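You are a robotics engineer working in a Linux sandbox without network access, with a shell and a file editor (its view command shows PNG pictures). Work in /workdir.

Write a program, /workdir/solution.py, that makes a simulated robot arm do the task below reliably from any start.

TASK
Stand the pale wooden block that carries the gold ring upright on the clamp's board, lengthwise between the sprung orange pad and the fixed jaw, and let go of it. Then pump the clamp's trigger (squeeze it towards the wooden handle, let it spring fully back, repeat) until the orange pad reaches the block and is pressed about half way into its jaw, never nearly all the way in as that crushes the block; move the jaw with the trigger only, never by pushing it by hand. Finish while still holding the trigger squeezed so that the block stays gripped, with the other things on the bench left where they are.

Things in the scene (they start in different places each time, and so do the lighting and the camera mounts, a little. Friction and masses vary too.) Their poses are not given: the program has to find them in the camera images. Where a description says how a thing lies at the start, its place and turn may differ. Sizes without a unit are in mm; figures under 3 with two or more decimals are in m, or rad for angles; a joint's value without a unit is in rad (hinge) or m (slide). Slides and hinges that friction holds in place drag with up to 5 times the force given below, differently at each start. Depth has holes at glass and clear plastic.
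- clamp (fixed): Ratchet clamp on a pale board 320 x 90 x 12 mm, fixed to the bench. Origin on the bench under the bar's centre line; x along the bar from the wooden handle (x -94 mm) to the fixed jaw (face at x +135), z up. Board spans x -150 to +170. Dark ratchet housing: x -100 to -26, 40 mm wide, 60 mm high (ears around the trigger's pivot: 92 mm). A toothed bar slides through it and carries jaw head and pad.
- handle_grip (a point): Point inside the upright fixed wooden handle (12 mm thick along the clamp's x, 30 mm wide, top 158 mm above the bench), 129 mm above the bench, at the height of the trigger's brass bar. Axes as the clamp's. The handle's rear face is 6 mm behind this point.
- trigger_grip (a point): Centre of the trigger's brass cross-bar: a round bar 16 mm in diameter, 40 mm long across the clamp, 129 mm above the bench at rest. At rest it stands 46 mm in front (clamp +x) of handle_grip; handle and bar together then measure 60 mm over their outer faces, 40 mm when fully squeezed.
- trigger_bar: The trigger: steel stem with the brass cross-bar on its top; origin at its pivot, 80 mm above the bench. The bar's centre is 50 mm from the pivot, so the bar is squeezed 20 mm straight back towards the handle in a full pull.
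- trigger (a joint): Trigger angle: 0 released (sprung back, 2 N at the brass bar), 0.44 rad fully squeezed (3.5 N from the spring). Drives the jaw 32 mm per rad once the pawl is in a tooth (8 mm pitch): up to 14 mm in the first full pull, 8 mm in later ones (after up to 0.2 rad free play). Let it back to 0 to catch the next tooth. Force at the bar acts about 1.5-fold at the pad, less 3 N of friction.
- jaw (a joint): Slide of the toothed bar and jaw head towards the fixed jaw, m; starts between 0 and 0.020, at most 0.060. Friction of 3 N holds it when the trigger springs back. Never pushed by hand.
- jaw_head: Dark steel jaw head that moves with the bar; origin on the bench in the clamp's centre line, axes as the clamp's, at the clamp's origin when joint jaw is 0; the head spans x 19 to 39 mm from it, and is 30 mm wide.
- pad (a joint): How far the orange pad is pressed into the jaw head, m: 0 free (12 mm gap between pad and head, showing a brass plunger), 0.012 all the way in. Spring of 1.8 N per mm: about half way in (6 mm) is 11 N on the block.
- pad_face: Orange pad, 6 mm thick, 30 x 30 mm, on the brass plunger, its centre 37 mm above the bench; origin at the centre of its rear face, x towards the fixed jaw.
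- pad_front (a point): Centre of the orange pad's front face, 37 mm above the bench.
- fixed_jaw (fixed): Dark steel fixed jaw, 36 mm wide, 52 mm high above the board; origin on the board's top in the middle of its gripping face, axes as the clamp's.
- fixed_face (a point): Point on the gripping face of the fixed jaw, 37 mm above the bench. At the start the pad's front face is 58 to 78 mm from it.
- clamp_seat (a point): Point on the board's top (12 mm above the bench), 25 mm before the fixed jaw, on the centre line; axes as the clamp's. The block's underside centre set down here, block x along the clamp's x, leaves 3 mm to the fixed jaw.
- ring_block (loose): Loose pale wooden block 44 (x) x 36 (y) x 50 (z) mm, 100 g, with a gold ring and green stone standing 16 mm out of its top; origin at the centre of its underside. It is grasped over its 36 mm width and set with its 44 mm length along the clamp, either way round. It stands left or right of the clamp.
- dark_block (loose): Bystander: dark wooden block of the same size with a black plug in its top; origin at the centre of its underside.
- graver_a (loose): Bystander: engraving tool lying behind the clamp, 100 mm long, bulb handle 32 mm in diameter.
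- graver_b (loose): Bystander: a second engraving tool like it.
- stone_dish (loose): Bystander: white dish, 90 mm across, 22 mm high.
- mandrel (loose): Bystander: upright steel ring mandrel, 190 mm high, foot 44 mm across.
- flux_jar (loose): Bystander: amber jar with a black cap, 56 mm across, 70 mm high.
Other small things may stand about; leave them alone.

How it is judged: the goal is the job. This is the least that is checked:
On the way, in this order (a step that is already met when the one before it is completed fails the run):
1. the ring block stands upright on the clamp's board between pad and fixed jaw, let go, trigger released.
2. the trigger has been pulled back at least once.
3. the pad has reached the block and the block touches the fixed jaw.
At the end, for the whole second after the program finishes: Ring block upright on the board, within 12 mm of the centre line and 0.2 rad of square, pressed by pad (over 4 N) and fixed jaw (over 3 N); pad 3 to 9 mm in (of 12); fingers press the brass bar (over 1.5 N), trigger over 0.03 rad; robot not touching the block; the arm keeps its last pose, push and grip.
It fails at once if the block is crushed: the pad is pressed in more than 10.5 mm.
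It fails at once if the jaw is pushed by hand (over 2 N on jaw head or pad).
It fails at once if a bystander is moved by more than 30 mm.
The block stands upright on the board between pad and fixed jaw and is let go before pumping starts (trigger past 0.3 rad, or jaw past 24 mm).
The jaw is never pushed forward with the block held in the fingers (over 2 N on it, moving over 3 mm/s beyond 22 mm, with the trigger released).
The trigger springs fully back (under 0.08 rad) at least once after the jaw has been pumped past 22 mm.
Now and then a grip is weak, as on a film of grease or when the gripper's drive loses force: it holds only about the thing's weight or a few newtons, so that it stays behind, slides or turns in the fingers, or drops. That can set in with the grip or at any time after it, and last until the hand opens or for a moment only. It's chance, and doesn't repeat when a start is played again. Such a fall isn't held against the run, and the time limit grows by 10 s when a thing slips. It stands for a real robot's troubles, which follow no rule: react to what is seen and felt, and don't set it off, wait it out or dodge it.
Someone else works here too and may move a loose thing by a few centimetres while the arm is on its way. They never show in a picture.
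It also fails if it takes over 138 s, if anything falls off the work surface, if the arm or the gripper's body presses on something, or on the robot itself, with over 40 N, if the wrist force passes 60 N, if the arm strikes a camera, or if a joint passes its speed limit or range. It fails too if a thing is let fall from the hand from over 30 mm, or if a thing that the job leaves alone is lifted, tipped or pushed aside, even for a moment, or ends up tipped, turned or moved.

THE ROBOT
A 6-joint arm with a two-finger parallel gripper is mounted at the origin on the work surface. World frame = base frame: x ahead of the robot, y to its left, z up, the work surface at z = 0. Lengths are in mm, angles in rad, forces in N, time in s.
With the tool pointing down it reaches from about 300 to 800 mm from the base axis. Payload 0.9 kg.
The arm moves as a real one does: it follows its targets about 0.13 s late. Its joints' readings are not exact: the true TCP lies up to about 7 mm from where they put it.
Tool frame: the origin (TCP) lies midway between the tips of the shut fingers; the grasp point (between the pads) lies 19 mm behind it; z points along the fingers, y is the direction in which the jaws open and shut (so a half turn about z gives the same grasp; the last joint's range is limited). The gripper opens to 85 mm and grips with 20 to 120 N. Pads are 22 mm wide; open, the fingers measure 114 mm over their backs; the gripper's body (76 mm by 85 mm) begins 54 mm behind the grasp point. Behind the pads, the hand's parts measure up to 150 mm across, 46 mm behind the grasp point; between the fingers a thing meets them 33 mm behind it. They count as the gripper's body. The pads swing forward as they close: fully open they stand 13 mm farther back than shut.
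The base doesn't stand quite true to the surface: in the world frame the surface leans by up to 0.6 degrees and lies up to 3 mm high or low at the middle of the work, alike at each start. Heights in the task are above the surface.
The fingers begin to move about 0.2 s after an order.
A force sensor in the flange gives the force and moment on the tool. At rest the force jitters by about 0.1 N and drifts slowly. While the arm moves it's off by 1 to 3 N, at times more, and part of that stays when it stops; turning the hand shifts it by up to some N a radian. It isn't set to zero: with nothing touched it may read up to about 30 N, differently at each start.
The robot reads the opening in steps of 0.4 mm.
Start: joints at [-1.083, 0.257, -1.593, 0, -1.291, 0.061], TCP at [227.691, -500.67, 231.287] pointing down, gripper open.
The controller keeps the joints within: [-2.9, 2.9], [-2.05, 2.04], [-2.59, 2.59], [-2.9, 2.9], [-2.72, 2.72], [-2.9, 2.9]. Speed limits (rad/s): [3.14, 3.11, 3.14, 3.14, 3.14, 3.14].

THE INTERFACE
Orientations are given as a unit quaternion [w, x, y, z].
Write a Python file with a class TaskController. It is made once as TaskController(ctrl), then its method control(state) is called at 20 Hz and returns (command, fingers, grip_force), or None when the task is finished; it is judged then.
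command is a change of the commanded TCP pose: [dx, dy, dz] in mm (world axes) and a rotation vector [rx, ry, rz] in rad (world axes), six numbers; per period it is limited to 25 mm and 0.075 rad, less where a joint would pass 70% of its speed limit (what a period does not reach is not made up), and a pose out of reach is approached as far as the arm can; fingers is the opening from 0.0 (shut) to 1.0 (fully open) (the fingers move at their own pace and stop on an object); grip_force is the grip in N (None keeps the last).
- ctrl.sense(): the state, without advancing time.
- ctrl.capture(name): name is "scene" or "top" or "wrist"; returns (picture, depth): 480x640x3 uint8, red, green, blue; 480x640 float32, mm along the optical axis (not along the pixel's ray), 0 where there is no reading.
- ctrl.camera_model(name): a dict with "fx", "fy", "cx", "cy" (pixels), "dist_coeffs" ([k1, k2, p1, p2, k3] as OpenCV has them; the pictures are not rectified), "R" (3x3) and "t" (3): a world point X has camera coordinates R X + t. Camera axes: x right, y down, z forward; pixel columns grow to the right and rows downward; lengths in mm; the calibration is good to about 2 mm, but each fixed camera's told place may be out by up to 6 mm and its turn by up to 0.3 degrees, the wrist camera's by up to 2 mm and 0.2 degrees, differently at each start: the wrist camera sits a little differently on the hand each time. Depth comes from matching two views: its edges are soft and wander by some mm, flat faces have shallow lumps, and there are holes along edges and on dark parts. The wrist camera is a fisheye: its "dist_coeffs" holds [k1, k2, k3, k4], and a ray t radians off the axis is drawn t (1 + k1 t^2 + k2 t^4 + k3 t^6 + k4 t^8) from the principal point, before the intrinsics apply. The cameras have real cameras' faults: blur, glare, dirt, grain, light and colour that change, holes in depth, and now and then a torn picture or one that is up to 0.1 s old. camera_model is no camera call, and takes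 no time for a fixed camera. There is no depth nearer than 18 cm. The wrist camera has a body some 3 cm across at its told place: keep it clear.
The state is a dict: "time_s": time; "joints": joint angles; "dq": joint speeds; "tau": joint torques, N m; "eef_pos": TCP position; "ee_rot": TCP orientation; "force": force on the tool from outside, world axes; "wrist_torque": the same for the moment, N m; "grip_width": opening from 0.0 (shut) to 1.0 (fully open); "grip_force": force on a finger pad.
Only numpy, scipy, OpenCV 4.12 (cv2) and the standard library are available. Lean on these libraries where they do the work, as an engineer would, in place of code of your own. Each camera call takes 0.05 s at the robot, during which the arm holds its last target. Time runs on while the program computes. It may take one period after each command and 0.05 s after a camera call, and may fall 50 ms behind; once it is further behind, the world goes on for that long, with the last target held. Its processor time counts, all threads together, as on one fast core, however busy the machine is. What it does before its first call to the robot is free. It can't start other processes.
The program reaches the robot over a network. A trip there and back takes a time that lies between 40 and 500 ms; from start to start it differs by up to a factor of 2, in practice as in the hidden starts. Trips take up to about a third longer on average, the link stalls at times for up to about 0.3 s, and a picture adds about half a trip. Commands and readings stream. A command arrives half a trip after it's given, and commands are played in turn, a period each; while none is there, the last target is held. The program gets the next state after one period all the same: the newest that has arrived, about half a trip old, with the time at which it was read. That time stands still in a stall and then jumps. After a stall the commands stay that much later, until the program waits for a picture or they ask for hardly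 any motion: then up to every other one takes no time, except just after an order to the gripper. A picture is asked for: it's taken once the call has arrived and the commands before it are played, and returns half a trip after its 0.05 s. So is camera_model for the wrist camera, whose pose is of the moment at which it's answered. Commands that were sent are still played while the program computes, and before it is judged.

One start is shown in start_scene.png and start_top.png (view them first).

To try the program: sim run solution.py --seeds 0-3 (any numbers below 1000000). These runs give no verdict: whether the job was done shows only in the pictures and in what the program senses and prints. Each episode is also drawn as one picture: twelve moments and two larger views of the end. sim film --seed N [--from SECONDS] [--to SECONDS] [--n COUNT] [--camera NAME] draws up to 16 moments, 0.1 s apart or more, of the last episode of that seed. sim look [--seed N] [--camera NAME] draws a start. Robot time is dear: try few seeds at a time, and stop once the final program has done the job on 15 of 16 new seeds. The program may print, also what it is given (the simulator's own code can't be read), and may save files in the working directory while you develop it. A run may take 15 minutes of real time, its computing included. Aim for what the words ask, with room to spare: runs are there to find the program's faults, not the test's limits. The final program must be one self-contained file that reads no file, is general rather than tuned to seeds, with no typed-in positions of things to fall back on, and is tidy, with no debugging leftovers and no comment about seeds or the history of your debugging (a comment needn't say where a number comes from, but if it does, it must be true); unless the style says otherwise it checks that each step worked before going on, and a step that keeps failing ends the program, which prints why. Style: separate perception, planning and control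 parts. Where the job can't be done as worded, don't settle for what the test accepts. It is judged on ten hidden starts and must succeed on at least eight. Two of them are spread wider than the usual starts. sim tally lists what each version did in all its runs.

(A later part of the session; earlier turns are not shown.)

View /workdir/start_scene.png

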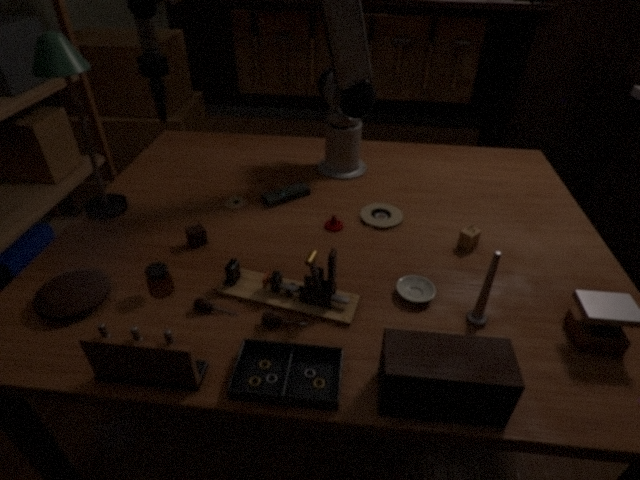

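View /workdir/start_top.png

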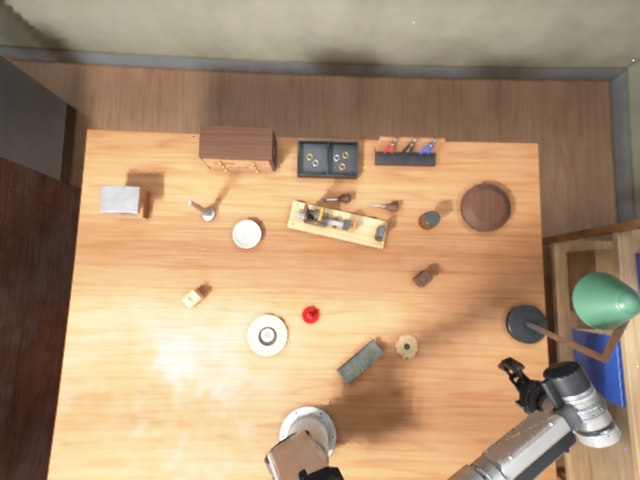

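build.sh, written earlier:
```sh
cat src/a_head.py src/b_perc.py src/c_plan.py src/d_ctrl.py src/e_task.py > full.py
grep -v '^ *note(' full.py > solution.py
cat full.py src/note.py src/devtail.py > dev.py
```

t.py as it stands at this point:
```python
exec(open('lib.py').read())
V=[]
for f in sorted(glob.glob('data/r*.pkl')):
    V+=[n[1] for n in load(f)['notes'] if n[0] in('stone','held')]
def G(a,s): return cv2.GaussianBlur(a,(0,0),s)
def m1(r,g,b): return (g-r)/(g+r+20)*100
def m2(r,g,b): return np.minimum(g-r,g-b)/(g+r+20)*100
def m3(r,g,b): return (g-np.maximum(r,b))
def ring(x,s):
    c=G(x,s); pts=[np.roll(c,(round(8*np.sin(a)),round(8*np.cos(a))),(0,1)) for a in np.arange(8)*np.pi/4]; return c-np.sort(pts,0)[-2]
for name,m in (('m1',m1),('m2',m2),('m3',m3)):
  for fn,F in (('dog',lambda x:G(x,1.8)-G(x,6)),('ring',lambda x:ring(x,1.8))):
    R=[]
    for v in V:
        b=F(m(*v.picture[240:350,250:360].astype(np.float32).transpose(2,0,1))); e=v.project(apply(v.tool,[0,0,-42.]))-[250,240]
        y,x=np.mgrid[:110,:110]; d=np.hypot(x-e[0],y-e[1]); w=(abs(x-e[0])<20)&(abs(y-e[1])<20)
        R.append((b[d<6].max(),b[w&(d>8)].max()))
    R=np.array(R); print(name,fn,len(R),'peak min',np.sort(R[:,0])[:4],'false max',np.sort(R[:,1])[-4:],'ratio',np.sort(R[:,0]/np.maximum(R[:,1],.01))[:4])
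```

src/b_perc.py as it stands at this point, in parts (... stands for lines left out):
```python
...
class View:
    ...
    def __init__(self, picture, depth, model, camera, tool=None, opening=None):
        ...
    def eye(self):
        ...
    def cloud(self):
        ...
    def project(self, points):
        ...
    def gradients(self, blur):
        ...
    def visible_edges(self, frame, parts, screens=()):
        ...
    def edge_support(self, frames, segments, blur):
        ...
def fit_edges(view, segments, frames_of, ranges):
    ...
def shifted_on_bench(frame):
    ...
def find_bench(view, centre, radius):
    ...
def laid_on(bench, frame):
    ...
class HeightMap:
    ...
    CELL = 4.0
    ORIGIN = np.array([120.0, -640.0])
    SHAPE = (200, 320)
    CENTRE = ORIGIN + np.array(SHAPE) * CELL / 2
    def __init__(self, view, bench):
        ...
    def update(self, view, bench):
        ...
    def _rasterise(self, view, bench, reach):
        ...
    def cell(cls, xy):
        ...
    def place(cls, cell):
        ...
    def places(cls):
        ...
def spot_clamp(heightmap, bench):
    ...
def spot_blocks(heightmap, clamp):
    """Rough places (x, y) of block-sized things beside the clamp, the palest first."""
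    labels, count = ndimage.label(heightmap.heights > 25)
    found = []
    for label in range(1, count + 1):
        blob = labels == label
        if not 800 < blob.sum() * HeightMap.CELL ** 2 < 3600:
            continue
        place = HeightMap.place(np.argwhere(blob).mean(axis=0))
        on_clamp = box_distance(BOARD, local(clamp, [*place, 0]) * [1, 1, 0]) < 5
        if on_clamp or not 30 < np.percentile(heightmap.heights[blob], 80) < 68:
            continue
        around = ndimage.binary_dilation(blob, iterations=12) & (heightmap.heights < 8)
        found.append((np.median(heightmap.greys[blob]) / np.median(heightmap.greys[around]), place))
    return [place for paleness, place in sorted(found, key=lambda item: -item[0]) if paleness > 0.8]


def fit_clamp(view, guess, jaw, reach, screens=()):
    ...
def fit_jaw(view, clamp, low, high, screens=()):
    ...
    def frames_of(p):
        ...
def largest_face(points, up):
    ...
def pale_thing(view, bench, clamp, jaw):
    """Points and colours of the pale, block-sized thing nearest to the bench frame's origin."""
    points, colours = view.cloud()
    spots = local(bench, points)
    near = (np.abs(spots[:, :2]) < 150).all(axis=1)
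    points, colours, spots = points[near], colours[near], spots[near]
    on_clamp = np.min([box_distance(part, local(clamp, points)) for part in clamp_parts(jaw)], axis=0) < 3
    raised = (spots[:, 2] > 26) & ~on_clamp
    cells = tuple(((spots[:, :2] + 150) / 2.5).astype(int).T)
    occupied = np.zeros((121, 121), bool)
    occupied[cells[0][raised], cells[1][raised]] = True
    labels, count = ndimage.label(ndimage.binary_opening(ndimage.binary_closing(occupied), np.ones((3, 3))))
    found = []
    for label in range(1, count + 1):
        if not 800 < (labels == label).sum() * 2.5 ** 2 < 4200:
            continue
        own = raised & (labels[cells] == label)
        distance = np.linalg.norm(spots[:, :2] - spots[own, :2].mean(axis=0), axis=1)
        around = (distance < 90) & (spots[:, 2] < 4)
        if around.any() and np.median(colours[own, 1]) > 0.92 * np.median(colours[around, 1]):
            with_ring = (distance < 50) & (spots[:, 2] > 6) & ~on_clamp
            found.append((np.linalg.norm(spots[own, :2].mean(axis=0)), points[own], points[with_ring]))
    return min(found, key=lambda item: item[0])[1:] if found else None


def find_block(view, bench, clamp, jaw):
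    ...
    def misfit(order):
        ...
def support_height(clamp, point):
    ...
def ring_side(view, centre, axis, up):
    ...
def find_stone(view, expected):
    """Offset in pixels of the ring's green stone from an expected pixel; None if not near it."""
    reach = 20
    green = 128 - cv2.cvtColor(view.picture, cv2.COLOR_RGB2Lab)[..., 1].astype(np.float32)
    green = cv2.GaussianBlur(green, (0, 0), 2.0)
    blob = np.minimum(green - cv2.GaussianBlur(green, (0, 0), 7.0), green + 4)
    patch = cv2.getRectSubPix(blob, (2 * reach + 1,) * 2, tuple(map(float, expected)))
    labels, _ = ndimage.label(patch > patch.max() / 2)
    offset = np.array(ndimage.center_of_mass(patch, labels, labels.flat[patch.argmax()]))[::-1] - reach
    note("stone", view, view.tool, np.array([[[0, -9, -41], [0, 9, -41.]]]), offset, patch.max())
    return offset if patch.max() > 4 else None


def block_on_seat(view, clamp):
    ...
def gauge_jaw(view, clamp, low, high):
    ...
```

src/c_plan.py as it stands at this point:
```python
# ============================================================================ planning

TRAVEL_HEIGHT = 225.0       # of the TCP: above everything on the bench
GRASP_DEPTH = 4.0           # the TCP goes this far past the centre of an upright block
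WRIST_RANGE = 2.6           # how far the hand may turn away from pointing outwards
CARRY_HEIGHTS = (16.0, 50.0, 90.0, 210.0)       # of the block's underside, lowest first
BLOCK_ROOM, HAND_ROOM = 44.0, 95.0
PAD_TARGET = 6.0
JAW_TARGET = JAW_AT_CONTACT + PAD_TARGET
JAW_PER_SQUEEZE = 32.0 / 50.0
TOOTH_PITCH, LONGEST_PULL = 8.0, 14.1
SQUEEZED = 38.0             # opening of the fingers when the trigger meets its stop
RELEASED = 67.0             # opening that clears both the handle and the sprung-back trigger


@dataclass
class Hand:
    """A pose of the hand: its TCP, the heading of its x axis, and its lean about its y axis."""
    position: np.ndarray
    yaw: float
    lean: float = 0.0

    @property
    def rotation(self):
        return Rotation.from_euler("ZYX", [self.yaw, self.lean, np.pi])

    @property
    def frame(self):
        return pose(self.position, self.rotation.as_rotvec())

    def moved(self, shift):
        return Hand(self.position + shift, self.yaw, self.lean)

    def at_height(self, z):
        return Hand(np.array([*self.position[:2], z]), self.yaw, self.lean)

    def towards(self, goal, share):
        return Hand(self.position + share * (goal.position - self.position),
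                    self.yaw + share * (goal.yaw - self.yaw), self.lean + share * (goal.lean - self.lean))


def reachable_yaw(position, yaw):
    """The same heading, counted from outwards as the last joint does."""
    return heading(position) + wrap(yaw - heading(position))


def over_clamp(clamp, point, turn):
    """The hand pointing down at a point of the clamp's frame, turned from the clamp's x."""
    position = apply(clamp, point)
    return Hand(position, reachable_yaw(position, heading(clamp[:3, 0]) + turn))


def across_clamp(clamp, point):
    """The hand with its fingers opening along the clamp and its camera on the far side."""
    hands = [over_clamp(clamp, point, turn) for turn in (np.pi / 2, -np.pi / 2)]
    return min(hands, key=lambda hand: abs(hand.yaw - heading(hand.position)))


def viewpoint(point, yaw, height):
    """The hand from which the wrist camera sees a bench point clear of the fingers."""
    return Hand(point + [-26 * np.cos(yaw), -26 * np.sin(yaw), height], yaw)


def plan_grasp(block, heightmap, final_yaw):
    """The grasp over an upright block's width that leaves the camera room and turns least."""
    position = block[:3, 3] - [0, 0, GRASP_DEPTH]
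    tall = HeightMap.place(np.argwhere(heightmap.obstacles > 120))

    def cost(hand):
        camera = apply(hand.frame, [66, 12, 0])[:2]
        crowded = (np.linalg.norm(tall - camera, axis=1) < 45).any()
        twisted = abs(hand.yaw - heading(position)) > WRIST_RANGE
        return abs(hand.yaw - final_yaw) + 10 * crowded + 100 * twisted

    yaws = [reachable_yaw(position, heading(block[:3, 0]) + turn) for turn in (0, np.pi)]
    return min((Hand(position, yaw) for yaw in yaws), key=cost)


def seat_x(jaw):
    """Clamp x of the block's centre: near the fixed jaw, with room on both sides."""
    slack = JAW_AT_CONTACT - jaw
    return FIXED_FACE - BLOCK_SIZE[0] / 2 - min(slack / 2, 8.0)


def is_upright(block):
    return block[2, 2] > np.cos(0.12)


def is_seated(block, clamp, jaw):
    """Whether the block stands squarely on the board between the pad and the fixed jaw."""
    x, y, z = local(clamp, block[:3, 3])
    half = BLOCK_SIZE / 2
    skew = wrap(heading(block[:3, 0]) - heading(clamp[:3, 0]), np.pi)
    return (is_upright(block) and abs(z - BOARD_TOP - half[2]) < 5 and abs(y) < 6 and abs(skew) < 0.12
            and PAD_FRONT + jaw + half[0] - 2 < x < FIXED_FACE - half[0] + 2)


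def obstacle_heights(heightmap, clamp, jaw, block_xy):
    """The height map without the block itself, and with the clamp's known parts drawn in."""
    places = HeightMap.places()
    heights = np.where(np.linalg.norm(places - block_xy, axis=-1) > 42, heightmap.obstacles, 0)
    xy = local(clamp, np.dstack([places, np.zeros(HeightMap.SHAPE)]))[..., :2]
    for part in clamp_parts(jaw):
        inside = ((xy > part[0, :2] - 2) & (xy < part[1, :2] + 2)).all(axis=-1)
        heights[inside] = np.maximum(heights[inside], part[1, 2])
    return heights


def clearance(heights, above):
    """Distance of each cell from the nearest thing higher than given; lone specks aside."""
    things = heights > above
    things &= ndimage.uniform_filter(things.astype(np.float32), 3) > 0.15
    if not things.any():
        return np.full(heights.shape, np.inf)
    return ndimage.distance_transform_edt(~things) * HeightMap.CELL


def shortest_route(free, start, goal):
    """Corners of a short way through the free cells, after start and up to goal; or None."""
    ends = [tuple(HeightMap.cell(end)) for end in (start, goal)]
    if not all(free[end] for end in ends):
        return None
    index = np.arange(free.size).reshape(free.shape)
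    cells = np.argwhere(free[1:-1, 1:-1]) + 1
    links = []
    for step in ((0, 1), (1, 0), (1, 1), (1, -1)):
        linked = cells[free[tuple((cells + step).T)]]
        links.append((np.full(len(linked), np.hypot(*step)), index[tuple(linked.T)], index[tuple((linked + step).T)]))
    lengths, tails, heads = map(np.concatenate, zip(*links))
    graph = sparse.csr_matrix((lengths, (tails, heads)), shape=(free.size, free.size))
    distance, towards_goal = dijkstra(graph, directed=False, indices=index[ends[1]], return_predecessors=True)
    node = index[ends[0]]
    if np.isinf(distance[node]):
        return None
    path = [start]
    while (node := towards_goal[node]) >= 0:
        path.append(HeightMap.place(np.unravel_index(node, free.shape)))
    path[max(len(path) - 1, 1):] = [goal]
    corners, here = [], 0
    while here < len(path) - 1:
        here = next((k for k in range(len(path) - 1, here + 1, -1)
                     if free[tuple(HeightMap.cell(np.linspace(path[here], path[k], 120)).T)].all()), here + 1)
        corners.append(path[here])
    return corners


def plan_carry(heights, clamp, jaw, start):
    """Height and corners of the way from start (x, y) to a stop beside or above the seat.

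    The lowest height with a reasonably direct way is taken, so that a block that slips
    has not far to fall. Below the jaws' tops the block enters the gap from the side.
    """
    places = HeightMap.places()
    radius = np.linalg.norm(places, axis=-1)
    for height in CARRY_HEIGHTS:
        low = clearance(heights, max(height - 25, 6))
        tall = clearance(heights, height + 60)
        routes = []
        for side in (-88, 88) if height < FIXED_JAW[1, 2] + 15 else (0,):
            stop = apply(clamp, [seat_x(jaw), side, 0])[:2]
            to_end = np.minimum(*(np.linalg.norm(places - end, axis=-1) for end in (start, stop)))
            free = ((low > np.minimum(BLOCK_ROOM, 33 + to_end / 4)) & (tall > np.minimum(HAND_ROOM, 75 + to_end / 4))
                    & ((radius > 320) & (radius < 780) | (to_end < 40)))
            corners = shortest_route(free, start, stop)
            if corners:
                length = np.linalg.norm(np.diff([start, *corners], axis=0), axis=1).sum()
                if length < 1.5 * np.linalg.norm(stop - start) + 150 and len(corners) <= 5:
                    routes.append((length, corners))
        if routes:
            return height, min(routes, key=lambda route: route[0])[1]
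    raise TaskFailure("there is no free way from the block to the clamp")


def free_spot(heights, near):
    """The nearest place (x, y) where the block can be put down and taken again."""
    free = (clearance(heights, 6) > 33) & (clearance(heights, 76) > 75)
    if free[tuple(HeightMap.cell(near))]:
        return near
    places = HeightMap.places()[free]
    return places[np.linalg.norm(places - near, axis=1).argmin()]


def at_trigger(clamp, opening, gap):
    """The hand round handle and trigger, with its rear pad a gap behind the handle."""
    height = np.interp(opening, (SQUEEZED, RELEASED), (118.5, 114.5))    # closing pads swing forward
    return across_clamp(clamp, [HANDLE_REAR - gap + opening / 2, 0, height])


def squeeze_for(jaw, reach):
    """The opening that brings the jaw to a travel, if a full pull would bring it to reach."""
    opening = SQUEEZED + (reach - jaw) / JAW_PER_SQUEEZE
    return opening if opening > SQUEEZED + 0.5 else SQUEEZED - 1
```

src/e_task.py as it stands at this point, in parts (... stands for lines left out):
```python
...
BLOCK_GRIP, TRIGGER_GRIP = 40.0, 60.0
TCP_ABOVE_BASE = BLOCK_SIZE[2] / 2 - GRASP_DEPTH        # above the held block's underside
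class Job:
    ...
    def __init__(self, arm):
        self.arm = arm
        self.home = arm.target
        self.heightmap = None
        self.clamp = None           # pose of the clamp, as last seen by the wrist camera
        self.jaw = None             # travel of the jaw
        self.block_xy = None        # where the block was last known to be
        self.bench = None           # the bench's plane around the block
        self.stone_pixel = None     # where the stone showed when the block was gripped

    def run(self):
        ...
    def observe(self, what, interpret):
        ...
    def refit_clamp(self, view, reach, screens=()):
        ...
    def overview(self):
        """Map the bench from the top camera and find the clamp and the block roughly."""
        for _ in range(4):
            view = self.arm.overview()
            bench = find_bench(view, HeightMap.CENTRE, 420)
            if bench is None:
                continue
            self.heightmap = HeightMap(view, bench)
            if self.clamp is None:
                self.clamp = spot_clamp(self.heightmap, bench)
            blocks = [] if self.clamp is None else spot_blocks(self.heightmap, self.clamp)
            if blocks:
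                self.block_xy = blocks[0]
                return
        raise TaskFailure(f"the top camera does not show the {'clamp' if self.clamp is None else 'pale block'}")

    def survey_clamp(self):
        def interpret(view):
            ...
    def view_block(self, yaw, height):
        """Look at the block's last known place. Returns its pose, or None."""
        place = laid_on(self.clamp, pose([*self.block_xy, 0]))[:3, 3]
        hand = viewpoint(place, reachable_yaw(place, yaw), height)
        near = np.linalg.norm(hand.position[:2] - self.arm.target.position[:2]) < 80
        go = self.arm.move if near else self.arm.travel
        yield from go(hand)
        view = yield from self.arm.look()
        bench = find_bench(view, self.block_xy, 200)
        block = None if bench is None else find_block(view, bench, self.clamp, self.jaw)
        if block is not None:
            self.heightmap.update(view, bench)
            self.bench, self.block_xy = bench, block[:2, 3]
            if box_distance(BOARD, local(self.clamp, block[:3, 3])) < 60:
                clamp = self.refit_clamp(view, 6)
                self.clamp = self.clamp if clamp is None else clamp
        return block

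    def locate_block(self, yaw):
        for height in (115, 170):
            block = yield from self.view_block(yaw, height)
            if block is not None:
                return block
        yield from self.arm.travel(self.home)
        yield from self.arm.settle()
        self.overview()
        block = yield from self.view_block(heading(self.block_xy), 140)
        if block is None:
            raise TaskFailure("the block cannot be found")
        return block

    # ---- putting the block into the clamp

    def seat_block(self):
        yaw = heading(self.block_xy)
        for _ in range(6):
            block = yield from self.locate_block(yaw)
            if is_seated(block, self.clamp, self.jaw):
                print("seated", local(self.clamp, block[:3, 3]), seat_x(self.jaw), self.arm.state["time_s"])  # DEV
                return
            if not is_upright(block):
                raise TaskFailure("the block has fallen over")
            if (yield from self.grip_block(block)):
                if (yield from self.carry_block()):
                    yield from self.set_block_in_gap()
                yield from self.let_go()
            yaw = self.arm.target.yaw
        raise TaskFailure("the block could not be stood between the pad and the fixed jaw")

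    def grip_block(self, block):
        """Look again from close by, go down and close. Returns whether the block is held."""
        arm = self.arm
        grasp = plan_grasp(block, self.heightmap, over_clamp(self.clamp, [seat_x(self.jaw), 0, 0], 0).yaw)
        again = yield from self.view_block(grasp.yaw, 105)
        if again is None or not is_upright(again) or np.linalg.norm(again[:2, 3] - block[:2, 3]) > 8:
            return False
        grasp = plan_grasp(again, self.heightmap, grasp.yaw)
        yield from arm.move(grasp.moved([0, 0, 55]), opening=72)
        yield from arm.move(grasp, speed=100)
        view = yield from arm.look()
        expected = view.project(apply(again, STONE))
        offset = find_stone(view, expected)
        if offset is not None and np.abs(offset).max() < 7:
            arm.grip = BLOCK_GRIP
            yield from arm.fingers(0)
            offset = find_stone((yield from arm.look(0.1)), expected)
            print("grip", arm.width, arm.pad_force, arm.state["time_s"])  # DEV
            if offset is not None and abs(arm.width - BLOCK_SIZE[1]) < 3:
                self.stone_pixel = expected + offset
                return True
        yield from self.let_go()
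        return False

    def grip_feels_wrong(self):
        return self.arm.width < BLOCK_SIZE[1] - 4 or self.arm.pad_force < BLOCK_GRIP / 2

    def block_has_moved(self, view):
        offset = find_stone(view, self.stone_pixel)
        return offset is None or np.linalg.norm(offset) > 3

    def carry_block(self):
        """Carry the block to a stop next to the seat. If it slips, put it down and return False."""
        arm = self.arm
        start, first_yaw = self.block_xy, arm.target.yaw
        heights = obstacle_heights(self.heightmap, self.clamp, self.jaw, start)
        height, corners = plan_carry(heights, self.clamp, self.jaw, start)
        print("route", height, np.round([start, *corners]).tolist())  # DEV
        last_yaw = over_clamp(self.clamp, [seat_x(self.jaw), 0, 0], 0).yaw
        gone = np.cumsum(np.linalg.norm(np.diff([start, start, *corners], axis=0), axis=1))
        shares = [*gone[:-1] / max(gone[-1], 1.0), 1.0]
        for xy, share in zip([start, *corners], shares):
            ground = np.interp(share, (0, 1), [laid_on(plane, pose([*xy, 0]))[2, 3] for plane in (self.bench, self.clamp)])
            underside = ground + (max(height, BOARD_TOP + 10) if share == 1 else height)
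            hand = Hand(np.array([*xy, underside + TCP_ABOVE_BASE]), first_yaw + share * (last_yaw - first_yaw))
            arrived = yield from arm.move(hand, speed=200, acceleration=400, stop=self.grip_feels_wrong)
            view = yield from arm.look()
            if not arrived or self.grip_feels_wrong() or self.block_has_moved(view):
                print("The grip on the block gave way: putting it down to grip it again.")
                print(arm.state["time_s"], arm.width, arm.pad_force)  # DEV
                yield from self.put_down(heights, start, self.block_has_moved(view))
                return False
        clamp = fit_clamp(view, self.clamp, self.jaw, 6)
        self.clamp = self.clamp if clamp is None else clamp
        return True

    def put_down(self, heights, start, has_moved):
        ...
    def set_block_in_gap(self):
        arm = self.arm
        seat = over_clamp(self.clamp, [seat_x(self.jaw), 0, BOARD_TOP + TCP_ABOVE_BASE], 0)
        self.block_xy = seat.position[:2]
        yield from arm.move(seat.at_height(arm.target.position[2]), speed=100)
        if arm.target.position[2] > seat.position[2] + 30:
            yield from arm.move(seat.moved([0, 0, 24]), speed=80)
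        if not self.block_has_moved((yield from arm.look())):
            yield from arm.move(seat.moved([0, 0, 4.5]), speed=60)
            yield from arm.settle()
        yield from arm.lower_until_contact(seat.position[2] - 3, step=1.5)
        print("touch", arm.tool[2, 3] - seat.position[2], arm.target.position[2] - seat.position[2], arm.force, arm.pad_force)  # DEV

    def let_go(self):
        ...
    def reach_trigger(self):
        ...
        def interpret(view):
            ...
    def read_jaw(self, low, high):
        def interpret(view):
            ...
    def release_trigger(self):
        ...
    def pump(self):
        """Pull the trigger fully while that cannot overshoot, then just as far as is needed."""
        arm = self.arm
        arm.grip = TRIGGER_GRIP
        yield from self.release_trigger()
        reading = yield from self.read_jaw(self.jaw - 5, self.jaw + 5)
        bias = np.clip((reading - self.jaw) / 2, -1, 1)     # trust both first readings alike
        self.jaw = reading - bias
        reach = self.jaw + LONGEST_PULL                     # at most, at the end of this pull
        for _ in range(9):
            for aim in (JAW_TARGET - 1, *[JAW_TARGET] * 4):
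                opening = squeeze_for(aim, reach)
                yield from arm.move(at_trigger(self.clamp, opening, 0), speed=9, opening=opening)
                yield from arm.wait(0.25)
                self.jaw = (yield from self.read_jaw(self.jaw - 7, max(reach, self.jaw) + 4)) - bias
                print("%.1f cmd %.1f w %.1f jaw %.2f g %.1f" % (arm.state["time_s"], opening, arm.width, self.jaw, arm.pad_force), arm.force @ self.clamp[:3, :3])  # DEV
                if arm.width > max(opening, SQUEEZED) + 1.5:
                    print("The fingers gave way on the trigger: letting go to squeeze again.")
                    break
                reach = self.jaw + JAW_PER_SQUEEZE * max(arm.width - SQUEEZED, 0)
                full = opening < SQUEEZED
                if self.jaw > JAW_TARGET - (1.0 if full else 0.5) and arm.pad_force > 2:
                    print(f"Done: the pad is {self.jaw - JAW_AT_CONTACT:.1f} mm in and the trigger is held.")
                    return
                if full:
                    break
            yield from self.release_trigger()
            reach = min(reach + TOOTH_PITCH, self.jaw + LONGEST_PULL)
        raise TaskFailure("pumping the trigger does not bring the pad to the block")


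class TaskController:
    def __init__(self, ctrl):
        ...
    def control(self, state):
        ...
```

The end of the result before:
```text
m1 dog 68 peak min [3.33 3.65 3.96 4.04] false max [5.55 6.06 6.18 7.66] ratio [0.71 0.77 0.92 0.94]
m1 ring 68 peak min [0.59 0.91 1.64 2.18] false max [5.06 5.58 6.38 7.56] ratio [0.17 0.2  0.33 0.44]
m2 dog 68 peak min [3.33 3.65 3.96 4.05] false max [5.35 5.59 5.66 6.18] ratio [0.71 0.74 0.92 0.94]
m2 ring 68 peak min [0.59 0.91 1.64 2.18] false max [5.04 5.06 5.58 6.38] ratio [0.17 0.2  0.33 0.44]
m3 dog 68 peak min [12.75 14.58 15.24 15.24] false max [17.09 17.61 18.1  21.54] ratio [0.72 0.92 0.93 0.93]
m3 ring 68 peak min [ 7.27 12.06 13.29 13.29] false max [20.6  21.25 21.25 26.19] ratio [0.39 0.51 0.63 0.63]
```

```bash
cd /workdir; cat > t.py <<'E'
exec(open('lib.py').read())
V=[]
for f in sorted(glob.glob('data/r*.pkl')):
    V+=[n[1] for n in load(f)['notes'] if n[0] in('stone','held')]
def G(a,s): return cv2.GaussianBlur(a,(0,0),s)
R=[];T=[]
for v in V:
    r,g,b=v.picture[240:350,250:360].astype(np.float32).transpose(2,0,1)
    x=g-np.maximum(r,b); B=G(x,1.8)-G(x,6); A=G(x,1.8); e=v.project(apply(v.tool,[0,0,-42.]))-[250,240]
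    y,xx=np.mgrid[:110,:110]; d=np.hypot(xx-e[0],y-e[1]); w=(abs(xx-e[0])<20)&(abs(y-e[1])<20)
    R.append((B[d<6].max()/B[w&(d>8)].max(),A[d<6].max(),A[w&(d>8)].max()))
    T.append(cv2.resize(np.vstack([v.picture[240:350,250:360,::-1][30:90,25:85]]+[cv2.cvtColor(np.clip(128+k[30:90,25:85]*4,0,255).astype(np.uint8),8) for k in (x,B)]),None,fx=3,fy=3))
R=np.array(R); o=np.argsort(R[:,0])[:10]; print(R[o]); print(np.sort(R[:,1]))
cv2.imwrite('m.png',np.hstack([T[i] for i in o]))
E
python3 t.py
```

View /workdir/m.png

```text
[[  0.72  -8.41  -4.8 ]
 [  0.92  -1.49 -13.2 ]
 [  0.93  -7.47  -6.18]
 [  0.93  -7.47  -6.18]
 [  0.93  -9.74  -9.34]
 [  0.99 -10.97 -14.36]
 [  1.07  -7.14 -10.59]
 [  1.07  -9.56  -8.78]
 [  1.19 -13.47 -17.95]
 [  1.27 -10.29 -14.55]]
[-13.47 -13.42 -12.78 -10.97 -10.74 -10.39 -10.29 -10.22 -10.05  -9.74  -9.56  -9.15  -9.07  -9.    -8.41  -8.04  -7.82  -7.79  -7.7   -7.68  -7.47  -7.47  -7.26  -7.14  -7.08  -7.03  -6.75  -6.12
  -6.02  -5.51  -4.76  -4.37  -4.07  -4.03  -2.32  -2.05  -2.01  -2.01  -1.96  -1.53  -1.49  -0.67  -0.34  -0.04   0.05   0.19   2.96   3.08   3.34   4.3    4.37   4.47   4.59   6.55   7.63   8.48
   9.63  10.22  10.74  11.31  11.72  13.84  13.85  14.06  14.7   20.39  22.02  23.6 ]
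```

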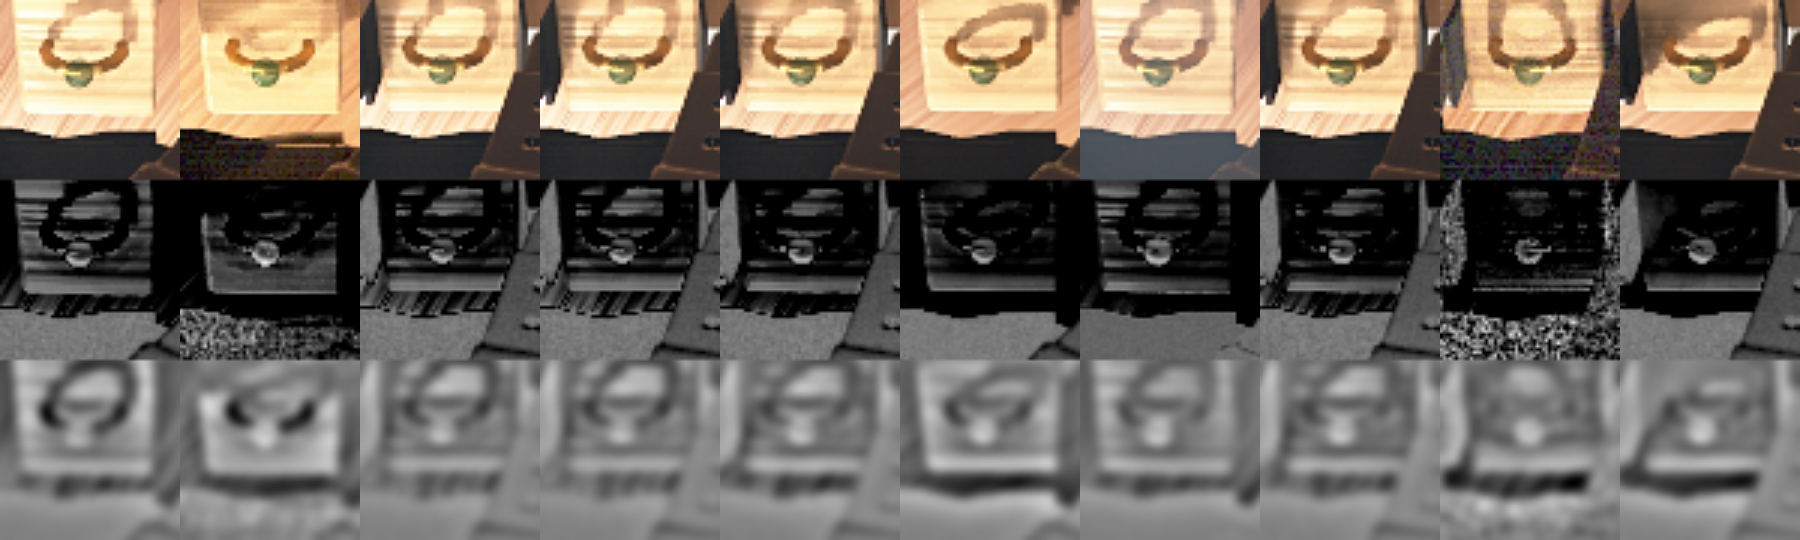

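```bash
cd /workdir; cat > t.py <<'E'
exec(open('lib.py').read())
V=[]
for f in sorted(glob.glob('data/r*.pkl')):
    V+=[n[1] for n in load(f)['notes'] if n[0] in('stone','held')]
def G(a,s): return cv2.GaussianBlur(a,(0,0),s)
def m1(r,g,b): return np.where(r>235,-40,np.clip(g-np.maximum(r,b),-40,40))
def m2(r,g,b): return np.clip(g-np.maximum(r,b)-np.maximum(r-200,0),-35,40)
def m3(r,g,b): return np.clip(g-r+0.25*(g-b)-np.maximum(r-200,0)*1.5,-25,60)
def m4(r,g,b): return np.clip(g-r+0.15*(g-b)-np.maximum(r-200,0),-30,60)
def ring(x,s,k):
    c=G(x,s); pts=[np.roll(c,(round(8*np.sin(a)),round(8*np.cos(a))),(0,1)) for a in np.arange(8)*np.pi/4]; return c-np.sort(pts,0)[k]
def th(x):
    c=G(x,1.8); return cv2.morphologyEx(c,cv2.MORPH_TOPHAT,cv2.getStructuringElement(cv2.MORPH_ELLIPSE,(13,13)))
for name,m in (('m1',m1),('m2',m2),('m3',m3),('m4',m4)):
  for fn,F in (('dog',lambda x:G(x,1.8)-G(x,6)),('ring',lambda x:ring(x,1.8,-2)),('ring1',lambda x:ring(x,1.8,-1)),('th',th)):
    R=[]
    for v in V:
        b=F(m(*v.picture[240:350,250:360].astype(np.float32).transpose(2,0,1)).astype(np.float32)); e=v.project(apply(v.tool,[0,0,-42.]))-[250,240]
        y,x=np.mgrid[:110,:110]; d=np.hypot(x-e[0],y-e[1]); w=(abs(x-e[0])<20)&(abs(y-e[1])<20)
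        R.append((b[d<6].max(),b[w&(d>8)].max()))
    R=np.array(R); print(name,fn,len(R),'peak min',np.sort(R[:,0])[:4],'false max',np.sort(R[:,1])[-4:],'ratio',np.sort(R[:,0]/np.maximum(R[:,1],.01))[:4])
E
python3 t.py
```

```text
m1 dog 68 peak min [17.61 17.72 18.28 18.67] false max [11.08 11.11 11.24 12.13] ratio [1.76 1.82 1.97 2.19]
m1 ring 68 peak min [17.46 20.43 21.25 21.58] false max [ 9.6  10.69 13.51 14.25] ratio [2.08 2.33 2.48 2.87]
m1 ring1 68 peak min [12.   14.28 19.76 19.77] false max [5.   5.97 5.99 6.68] ratio [3.68 3.7  3.75 4.32]
m1 th 68 peak min [19.62 21.03 21.31 21.46] false max [12.84 13.74 14.59 17.79] ratio [1.5  1.93 2.04 2.23]
m2 dog 68 peak min [14.7  15.07 15.99 16.4 ] false max [ 9.67  9.81 10.01 10.67] ratio [1.78 1.91 1.99 2.21]
m2 ring 68 peak min [17.61 17.94 18.04 18.24] false max [ 6.78  7.54 10.39 10.85] ratio [2.66 2.8  2.87 3.02]
m2 ring1 68 peak min [12.01 14.29 16.05 17.77] false max [4.33 4.52 5.27 5.38] ratio [4.19 4.43 4.47 4.54]
m2 th 68 peak min [17.87 18.04 19.55 19.58] false max [10.42 11.36 12.05 14.57] ratio [1.62 2.29 2.36 2.36]
m3 dog 68 peak min [14.45 15.82 15.9  16.02] false max [7.04 7.51 7.52 7.72] ratio [1.92 2.27 2.64 2.65]
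m3 ring 68 peak min [17.56 17.91 19.46 19.67] false max [4.5  4.6  4.78 5.17] ratio [4.79 4.8  4.83 4.84]
m3 ring1 68 peak min [15.01 17.04 17.58 17.81] false max [3.62 3.7  3.73 3.95] ratio [5.25 5.63 5.91 6.29]
m3 th 68 peak min [17.99 19.15 19.29 19.99] false max [7.67 8.09 8.11 9.14] ratio [2.87 2.9  3.13 3.22]
m4 dog 68 peak min [15.55 15.86 16.08 17.32] false max [8.48 8.65 8.88 9.19] ratio [1.8  2.09 2.3  2.31]
m4 ring 68 peak min [18.28 19.3  19.46 19.49] false max [5.43 5.76 7.52 8.48] ratio [3.36 3.66 3.88 3.95]
m4 ring1 68 peak min [13.51 17.04 17.58 17.88] false max [4.05 4.06 4.6  4.77] ratio [4.7  4.85 5.   5.6 ]
m4 th 68 peak min [19.24 19.4  19.91 20.73] false max [ 8.87  8.87 10.73 11.43] ratio [2.07 2.75 2.76 2.94]
```

```bash
cd /workdir; python3 - <<'E'
def sub(f,a,b):
    s=open(f).read(); assert a in s,(f,a); open(f,'w').write(s.replace(a,b))
p='src/b_perc.py'; s=open(p).read(); i=s.index("    green = 128"); j=s.index("    patch = cv2.getRect")
s=s[:i]+'''    red, green, blue = cv2.split(view.picture.astype(np.float32))
    overexposed = np.maximum(red - 200, 0)      # wood turns greenish when its red is clipped
    greenness = cv2.GaussianBlur(np.clip(green - red + (green - blue) / 4 - 1.5 * overexposed, -25, 60), (0, 0), 1.8)
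    blob = greenness - cv2.dilate(greenness, cv2.circle(np.zeros((17, 17), np.uint8), (8, 8), 8, 1))
'''+s[j:]
s=s.replace("patch.max() > 4 else","patch.max() > 7 else")
s=s.replace('''    labels, _ = ndimage.label(patch > patch.max() / 2)
''','''    if patch.max() < 7:
        return None
    labels, _ = ndimage.label(patch > patch.max() / 2)
''').replace("    return offset if patch.max() > 7 else None","    return offset")
s=s.replace('''        if around.any() and np.median(colours[own, 1]) > 0.92''','''        print("   pale", np.median(colours[own, 1]) / np.median(colours[around, 1]), (labels == label).sum() * 6.25)  # DEV
        if around.any() and np.median(colours[own, 1]) > 0.92''')
s=s.replace('''    return [place for paleness''','''    print("   top", [(round(float(a), 2), b) for a, b in found])  # DEV
    return [place for paleness''')
open(p,'w').write(s)
sub('src/a_head.py','37.0])  ','38.5])  ')
E
sh build.sh; cat > t.py <<'E'
exec(open('lib.py').read())
_n=note
def note(*a): pass
for f in sorted(glob.glob('data/r*.pkl'))[1:]:
    d=load(f); print(f); c=d['clamp']
    n,(im,dp),st,m=d['caps'][0]; V=View(im,dp,m,Arm._camera_pose(m)); b=find_bench(V,HeightMap.CENTRE,420); H=HeightMap(V,b); c0=spot_clamp(H,b); spot_blocks(H,c0); print('   top err',local(c,c0[:3,3]))
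    for t,v,fr,g,x,cc in d['notes']:
        if t=='block': pale_thing(v,find_bench(v,fr[:2,3],200),c,10)
    S=[n[1] for n in d['notes'] if n[0]=='stone']; print('   stones',[np.round(find_stone(v,v.project(apply(v.tool,[0,0,-42.5]))),1).tolist() for v in S])
    L=[s for s,_,_ in d['log']]; t=np.array([s['time_s'] for s in L]); w=np.array([s['grip_width']*85 for s in L]); g=np.array([s['grip_force'] for s in L]); F=np.array([s['force']@c[:3,0] for s in L])
    late=t>t[-1]-17; F0=np.median(F[late&(g==0)&(w>64)]); Fb=g+(F-F0)/2
    dw=np.gradient(w); prev=late&(t<t[-1]-8)&(w<48)&(w>42)&(dw<0)
    print('   bar force: free',np.median(Fb[prev]).round(1),'end',Fb[-1].round(1),'-> pad mm',((Fb[-1]-np.median(Fb[prev]))/.64/1.8).round(1))
E
python3 t.py
```

```text
data/r215571_780.pkl
   top [(0.75, array([ 204.19, -135.92])), (1.18, array([ 452.  , -211.52])), (0.76, array([459.67, 332.3 ]))]
   top err [-2.62  2.69  8.89]
   pale 1.1952662721893492 1743.75
   pale 1.1890243902439024 1837.5
   pale 1.3354037267080745 1787.5
   stones [[1.5, -1.2], [0.5, -1.8], [0.5, -1.8], [0.9, -1.4], [0.8, -1.6], [0.7, -1.7]]
   bar force: free 9.7 end 14.1 -> pad mm 3.9
data/r215588_115.pkl
   top [(0.88, array([ 227.23, -154.42])), (0.67, array([ 437.85, -252.57])), (1.11, array([488.28, 380.74]))]
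   top err [-8.73  4.64 14.09]
   pale 1.4166666666666667 1750.0
   pale 1.3829787234042554 1712.5
   pale 1.4265734265734267 1737.5
   stones [[-0.3, 0.9], [1.7, 1.0], [1.7, 0.9], [1.7, 1.1], [1.4, 1.2], [1.5, 0.8], [1.2, 0.1], [2.1, 1.2]]
   bar force: free 12.2 end 16.5 -> pad mm 3.8
data/r215742_313.pkl
   top [(0.73, array([ 470.94, -327.35])), (1.03, array([514.48, 330.99]))]
   top err [-2.39 15.87  3.87]
   pale 1.3829787234042554 1731.25
   pale 1.4153846153846155 1712.5
   pale 1.3214285714285714 2093.75
   stones [[1.1, 1.1], [2.6, 0.7], [2.5, 0.6], [1.8, -0.5], [1.7, -0.9], [2.9, 0.4], [2.7, 0.8]]
   bar force: free 10.0 end 16.2 -> pad mm 5.3
data/r215752_190.pkl
   top [(0.74, array([496.  , 381.69])), (1.39, array([ 577.6 , -430.85]))]
   top err [-3.36  4.13  5.14]
   pale 1.306878306878307 1693.75
   pale 0.7052631578947368 1662.5
   pale 1.4805194805194806 1725.0
   pale 0.9197080291970803 1100.0
   pale 1.527027027027027 1693.75
   stones [[-2.0, -0.0], [0.1, -0.1], [0.3, -0.2], [-0.5, 0.1], [-0.5, 0.2], [-0.5, 0.1]]
   bar force: free 10.7 end 17.6 -> pad mm 6.0
data/r215755_286.pkl
   top [(0.99, array([ 222.07, -629.44])), (0.69, array([ 467.56, -339.45])), (1.31, array([517.48, 473.02]))]
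   top err [-1.14  1.72  6.74]
   pale 1.3254437869822486 1712.5
   pale 1.3372781065088757 1662.5
   pale 1.3763440860215055 1731.25
   stones [[1.0, -2.0], [1.1, -1.6], [1.4, -1.7], [2.3, -0.7], [1.6, -0.9], [1.8, -1.0], [1.6, -1.1]]
   bar force: free 11.4 end 17.6 -> pad mm 5.4
data/r215782_23.pkl
   top [(1.39, array([447.11, 274.47])), (0.63, array([ 468.25, -346.62])), (0.58, array([ 635.8 , -423.95]))]
   top err [3.39 9.62 6.33]
   pale 1.5 1718.75
   pale 1.3672316384180792 1743.75
   pale 1.375 1637.5
   pale 1.387878787878788 1712.5
   pale 1.382716049382716 1668.75
   pale 1.3757575757575757 1625.0
   pale 1.401197604790419 1737.5
   stones [[0.2, -0.8], [-0.0, -1.0], [-0.0, -0.9], [-0.0, -1.0], [-0.1, -0.8], [-0.1, -0.8], [-1.1, 0.1], [-1.5, -0.6], [-0.5, -0.7], [-0.3, -0.7], [-0.8, -0.9], [-0.7, -0.8]]
   bar force: free 10.9 end 16.4 -> pad mm 4.8
data/r215842_489.pkl
   top [(0.97, array([485.25, 314.64])), (1.08, array([ 626.73, -269.02])), (0.81, array([ 636.17, -438.04]))]
   top err [-1.8   1.17 19.45]
   pale 1.2824858757062148 1668.75
   pale 1.2727272727272727 1725.0
   pale 1.4458598726114649 1725.0
   stones [[1.0, -0.2], [1.0, -1.0], [1.0, -0.9], [1.2, -0.5], [1.3, -0.7]]
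   bar force: free 11.2 end 17.5 -> pad mm 5.5
data/r215855_250.pkl
   top [(0.84, array([ 251.79, -199.67])), (1.22, array([ 470.57, -312.1 ])), (0.78, array([527.58, 396.73]))]
   top err [-0.04 10.18 -0.64]
   pale 1.3333333333333333 1725.0
   pale 1.3668639053254439 1712.5
   pale 1.3757575757575757 1700.0
   pale 1.3636363636363635 1656.25
   pale 1.5731707317073171 1693.75
   stones [[-1.4, 0.2], [-0.8, 0.1], [-0.5, 0.4], [-1.5, 1.2], [-0.7, 0.9], [-0.8, 0.9], [-1.3, 1.1], [-1.3, 1.3], [-1.4, 1.5], [-1.3, 1.2]]
   bar force: free 11.8 end 17.9 -> pad mm 5.2
```

```bash
cd /workdir; python3 - <<'E'
def sub(f,a,b):
    s=open(f).read(); assert a in s,(f,a); open(f,'w').write(s.replace(a,b))
p='src/b_perc.py'
sub(p,"        if on_clamp or not 30 <","        by_arm = heightmap.heights[ndimage.binary_dilation(blob, iterations=8)].max() > 210\n        if on_clamp or by_arm or np.linalg.norm(place) < 300 or not 30 <")
sub(p,"if paleness > 0.8]","if paleness > 0.7]")
sub(p,"> 0.92 * np.median","> 0.9 * np.median")
sub(p,"patch.max() < 7","patch.max() < 6")
sub(p,'''        print("   pale", np.median(colours[own, 1]) / np.median(colours[around, 1]), (labels == label).sum() * 6.25)  # DEV\n''','')
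c='src/c_plan.py'
sub(c,'''def plan_grasp(block, heightmap, final_yaw):
    """The grasp over an upright block's width that leaves the camera room and turns least."""''','''def clear_of_tall_things(hand, heightmap):
    """The hand raised, if need be, so that it can turn without meeting anything tall."""
    near = np.linalg.norm(HeightMap.places() - hand.position[:2], axis=-1) < 90
    tallest = min(heightmap.obstacles[near].max(), 195)
    return hand.at_height(max(hand.position[2], tallest + 5))


def plan_grasp(block, heightmap, final_yaw, avoid_yaw=None):
    """The grasp over an upright block's width that leaves the camera room and turns least."""''')
sub(c,'''        return abs(hand.yaw - final_yaw) + 10 * crowded''','''        tried = avoid_yaw is not None and abs(hand.yaw - avoid_yaw) < 1
        return abs(hand.yaw - final_yaw) + 5 * tried + 10 * crowded''')
t='src/e_task.py'
sub(t,'''        self.bench = None  ''','''        self.candidates = []        # other places at which the top camera saw something like it
        self.stoneless_yaw = None   # the hand's heading when the stone last failed to show
        self.bench = None  ''')
sub(t,"self.block_xy = blocks[0]","self.block_xy, *self.candidates = blocks")
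sub(t,"hand = viewpoint(place, reachable_yaw(place, yaw), height)","hand = clear_of_tall_things(viewpoint(place, reachable_yaw(place, yaw), height), self.heightmap)")
s=open(t).read(); i=s.index("    def locate_block"); j=s.index("    # ---- putting")
s=s[:i]+'''    def locate_block(self, yaw):
        """Find the block near its last known place, or else wherever the top camera suggests."""
        for afresh in (False, True):
            if afresh:
                yield from self.arm.travel(self.home)
                yield from self.arm.settle()
                self.overview()
                yaw = heading(self.block_xy)
            while True:
                for height in (115, 170):
                    block = yield from self.view_block(yaw, height)
                    if block is not None:
                        return block
                if not self.candidates:
                    break
                self.block_xy = self.candidates.pop(0)
                yaw = heading(self.block_xy)
        raise TaskFailure("the block cannot be found")

'''+s[j:]
i=s.index("    def grip_block"); j=s.index("    def grip_feels_wrong")
s=s[:i]+'''    def grip_block(self, block):
        """Look again from close by, go down and close. Returns whether the block is held."""
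        arm = self.arm
        grasp = plan_grasp(block, self.heightmap, self.seat_pose().yaw, self.stoneless_yaw)
        again = yield from self.view_block(grasp.yaw, 105)
        if again is None or np.linalg.norm(again[:2, 3] - block[:2, 3]) > 8:
            return False
        grasp = plan_grasp(again, self.heightmap, grasp.yaw, self.stoneless_yaw)
        yield from arm.move(grasp.moved([0, 0, 55]), opening=66)
        yield from arm.move(grasp, speed=100)
        view = yield from arm.look()
        expected = view.project(apply(again, STONE))
        offset = find_stone(view, expected)
        if offset is not None and np.abs(offset).max() < 7:
            self.candidates = []
            arm.grip = BLOCK_GRIP
            yield from arm.fingers(0)
            offset = find_stone((yield from arm.look(0.1)), expected)
            print("grip", arm.width, arm.pad_force, arm.state["time_s"])  # DEV
            if offset is not None and abs(arm.width - BLOCK_SIZE[1]) < 3:
                self.stone_pixel, self.stoneless_yaw = expected + offset, None
                return True
        yield from self.let_go()
        if offset is None:      # glare may hide the stone from one side, but not from both
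            if self.stoneless_yaw is not None and self.candidates:
                self.block_xy, self.stoneless_yaw = self.candidates.pop(0), None
            else:
                self.stoneless_yaw = grasp.yaw
        return False

    def seat_pose(self):
        return over_clamp(self.clamp, [seat_x(self.jaw), 0, BOARD_TOP + TCP_ABOVE_BASE], 0)

'''+s[j:]
s=s.replace("last_yaw = over_clamp(self.clamp, [seat_x(self.jaw), 0, 0], 0).yaw","last_yaw = self.seat_pose().yaw")
s=s.replace("seat = over_clamp(self.clamp, [seat_x(self.jaw), 0, BOARD_TOP + TCP_ABOVE_BASE], 0)","seat = self.seat_pose()")
s=s.replace("(JAW_TARGET - 1, *[JAW_TARGET] * 4)","(JAW_TARGET - 0.5, *[JAW_TARGET + 0.3] * 4)").replace("JAW_TARGET - (1.0 if full else 0.5)","JAW_TARGET - (1.0 if full else 0.6)")
open(t,'w').write(s)
E
sh build.sh; cat > t.py <<'E'
exec(open('lib.py').read())
import collections
rng=np.random.default_rng(0); T=[]; cnt=collections.Counter(); tm=[]
for f in sorted(glob.glob('data/r*.pkl'))[1:]:
    d=load(f); c=d['clamp']; H=type('H',(),{})(); H.obstacles=d['obst'].copy()
    b0=[n for n in d['notes'] if n[0]=='block'][0][2][:2,3]
    H.obstacles[np.linalg.norm(HeightMap.places()-b0,axis=-1)<70]=0
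    im=cv2.resize(cv2.applyColorMap(np.clip(H.obstacles*3,0,255).astype(np.uint8),cv2.COLORMAP_TURBO),None,fx=2,fy=2,interpolation=0)
    cl=clearance(H.obstacles,6); k=0
    while k<10:
        s=np.array([rng.uniform(380,640),rng.choice([-1,1])*rng.uniform(200,500)])
        if cl[tuple(HeightMap.cell(s))]<50 or np.linalg.norm(s)>770: continue
        k+=1; t=time.time()
        try: h,cs=plan_carry(obstacle_heights(H,c,10,s),c,10,s)
        except TaskFailure: cnt['fail']+=1; cv2.circle(im,tuple(HeightMap.cell(s)[::-1]*2),6,(0,0,255),-1); continue
        tm.append(time.time()-t); cnt[h]+=1
        cv2.polylines(im,[(HeightMap.cell(np.array([s,*cs]))[:,::-1]*2).astype(np.int32)],False,{16:(255,255,255),50:(0,255,255),90:(0,128,255),210:(255,0,255)}[int(h)])
    T.append(im)
print(cnt,max(tm)); T+=[T[0]*0]*(-len(T)%3)
cv2.imwrite('m.png',np.vstack([np.hstack(T[i:i+3]) for i in range(0,len(T),3)]))
E
python3 t.py
```

View /workdir/m.png

```text
Counter({16.0: 61, 'fail': 8, 50.0: 7, 210.0: 4}) 0.1500401496887207
```

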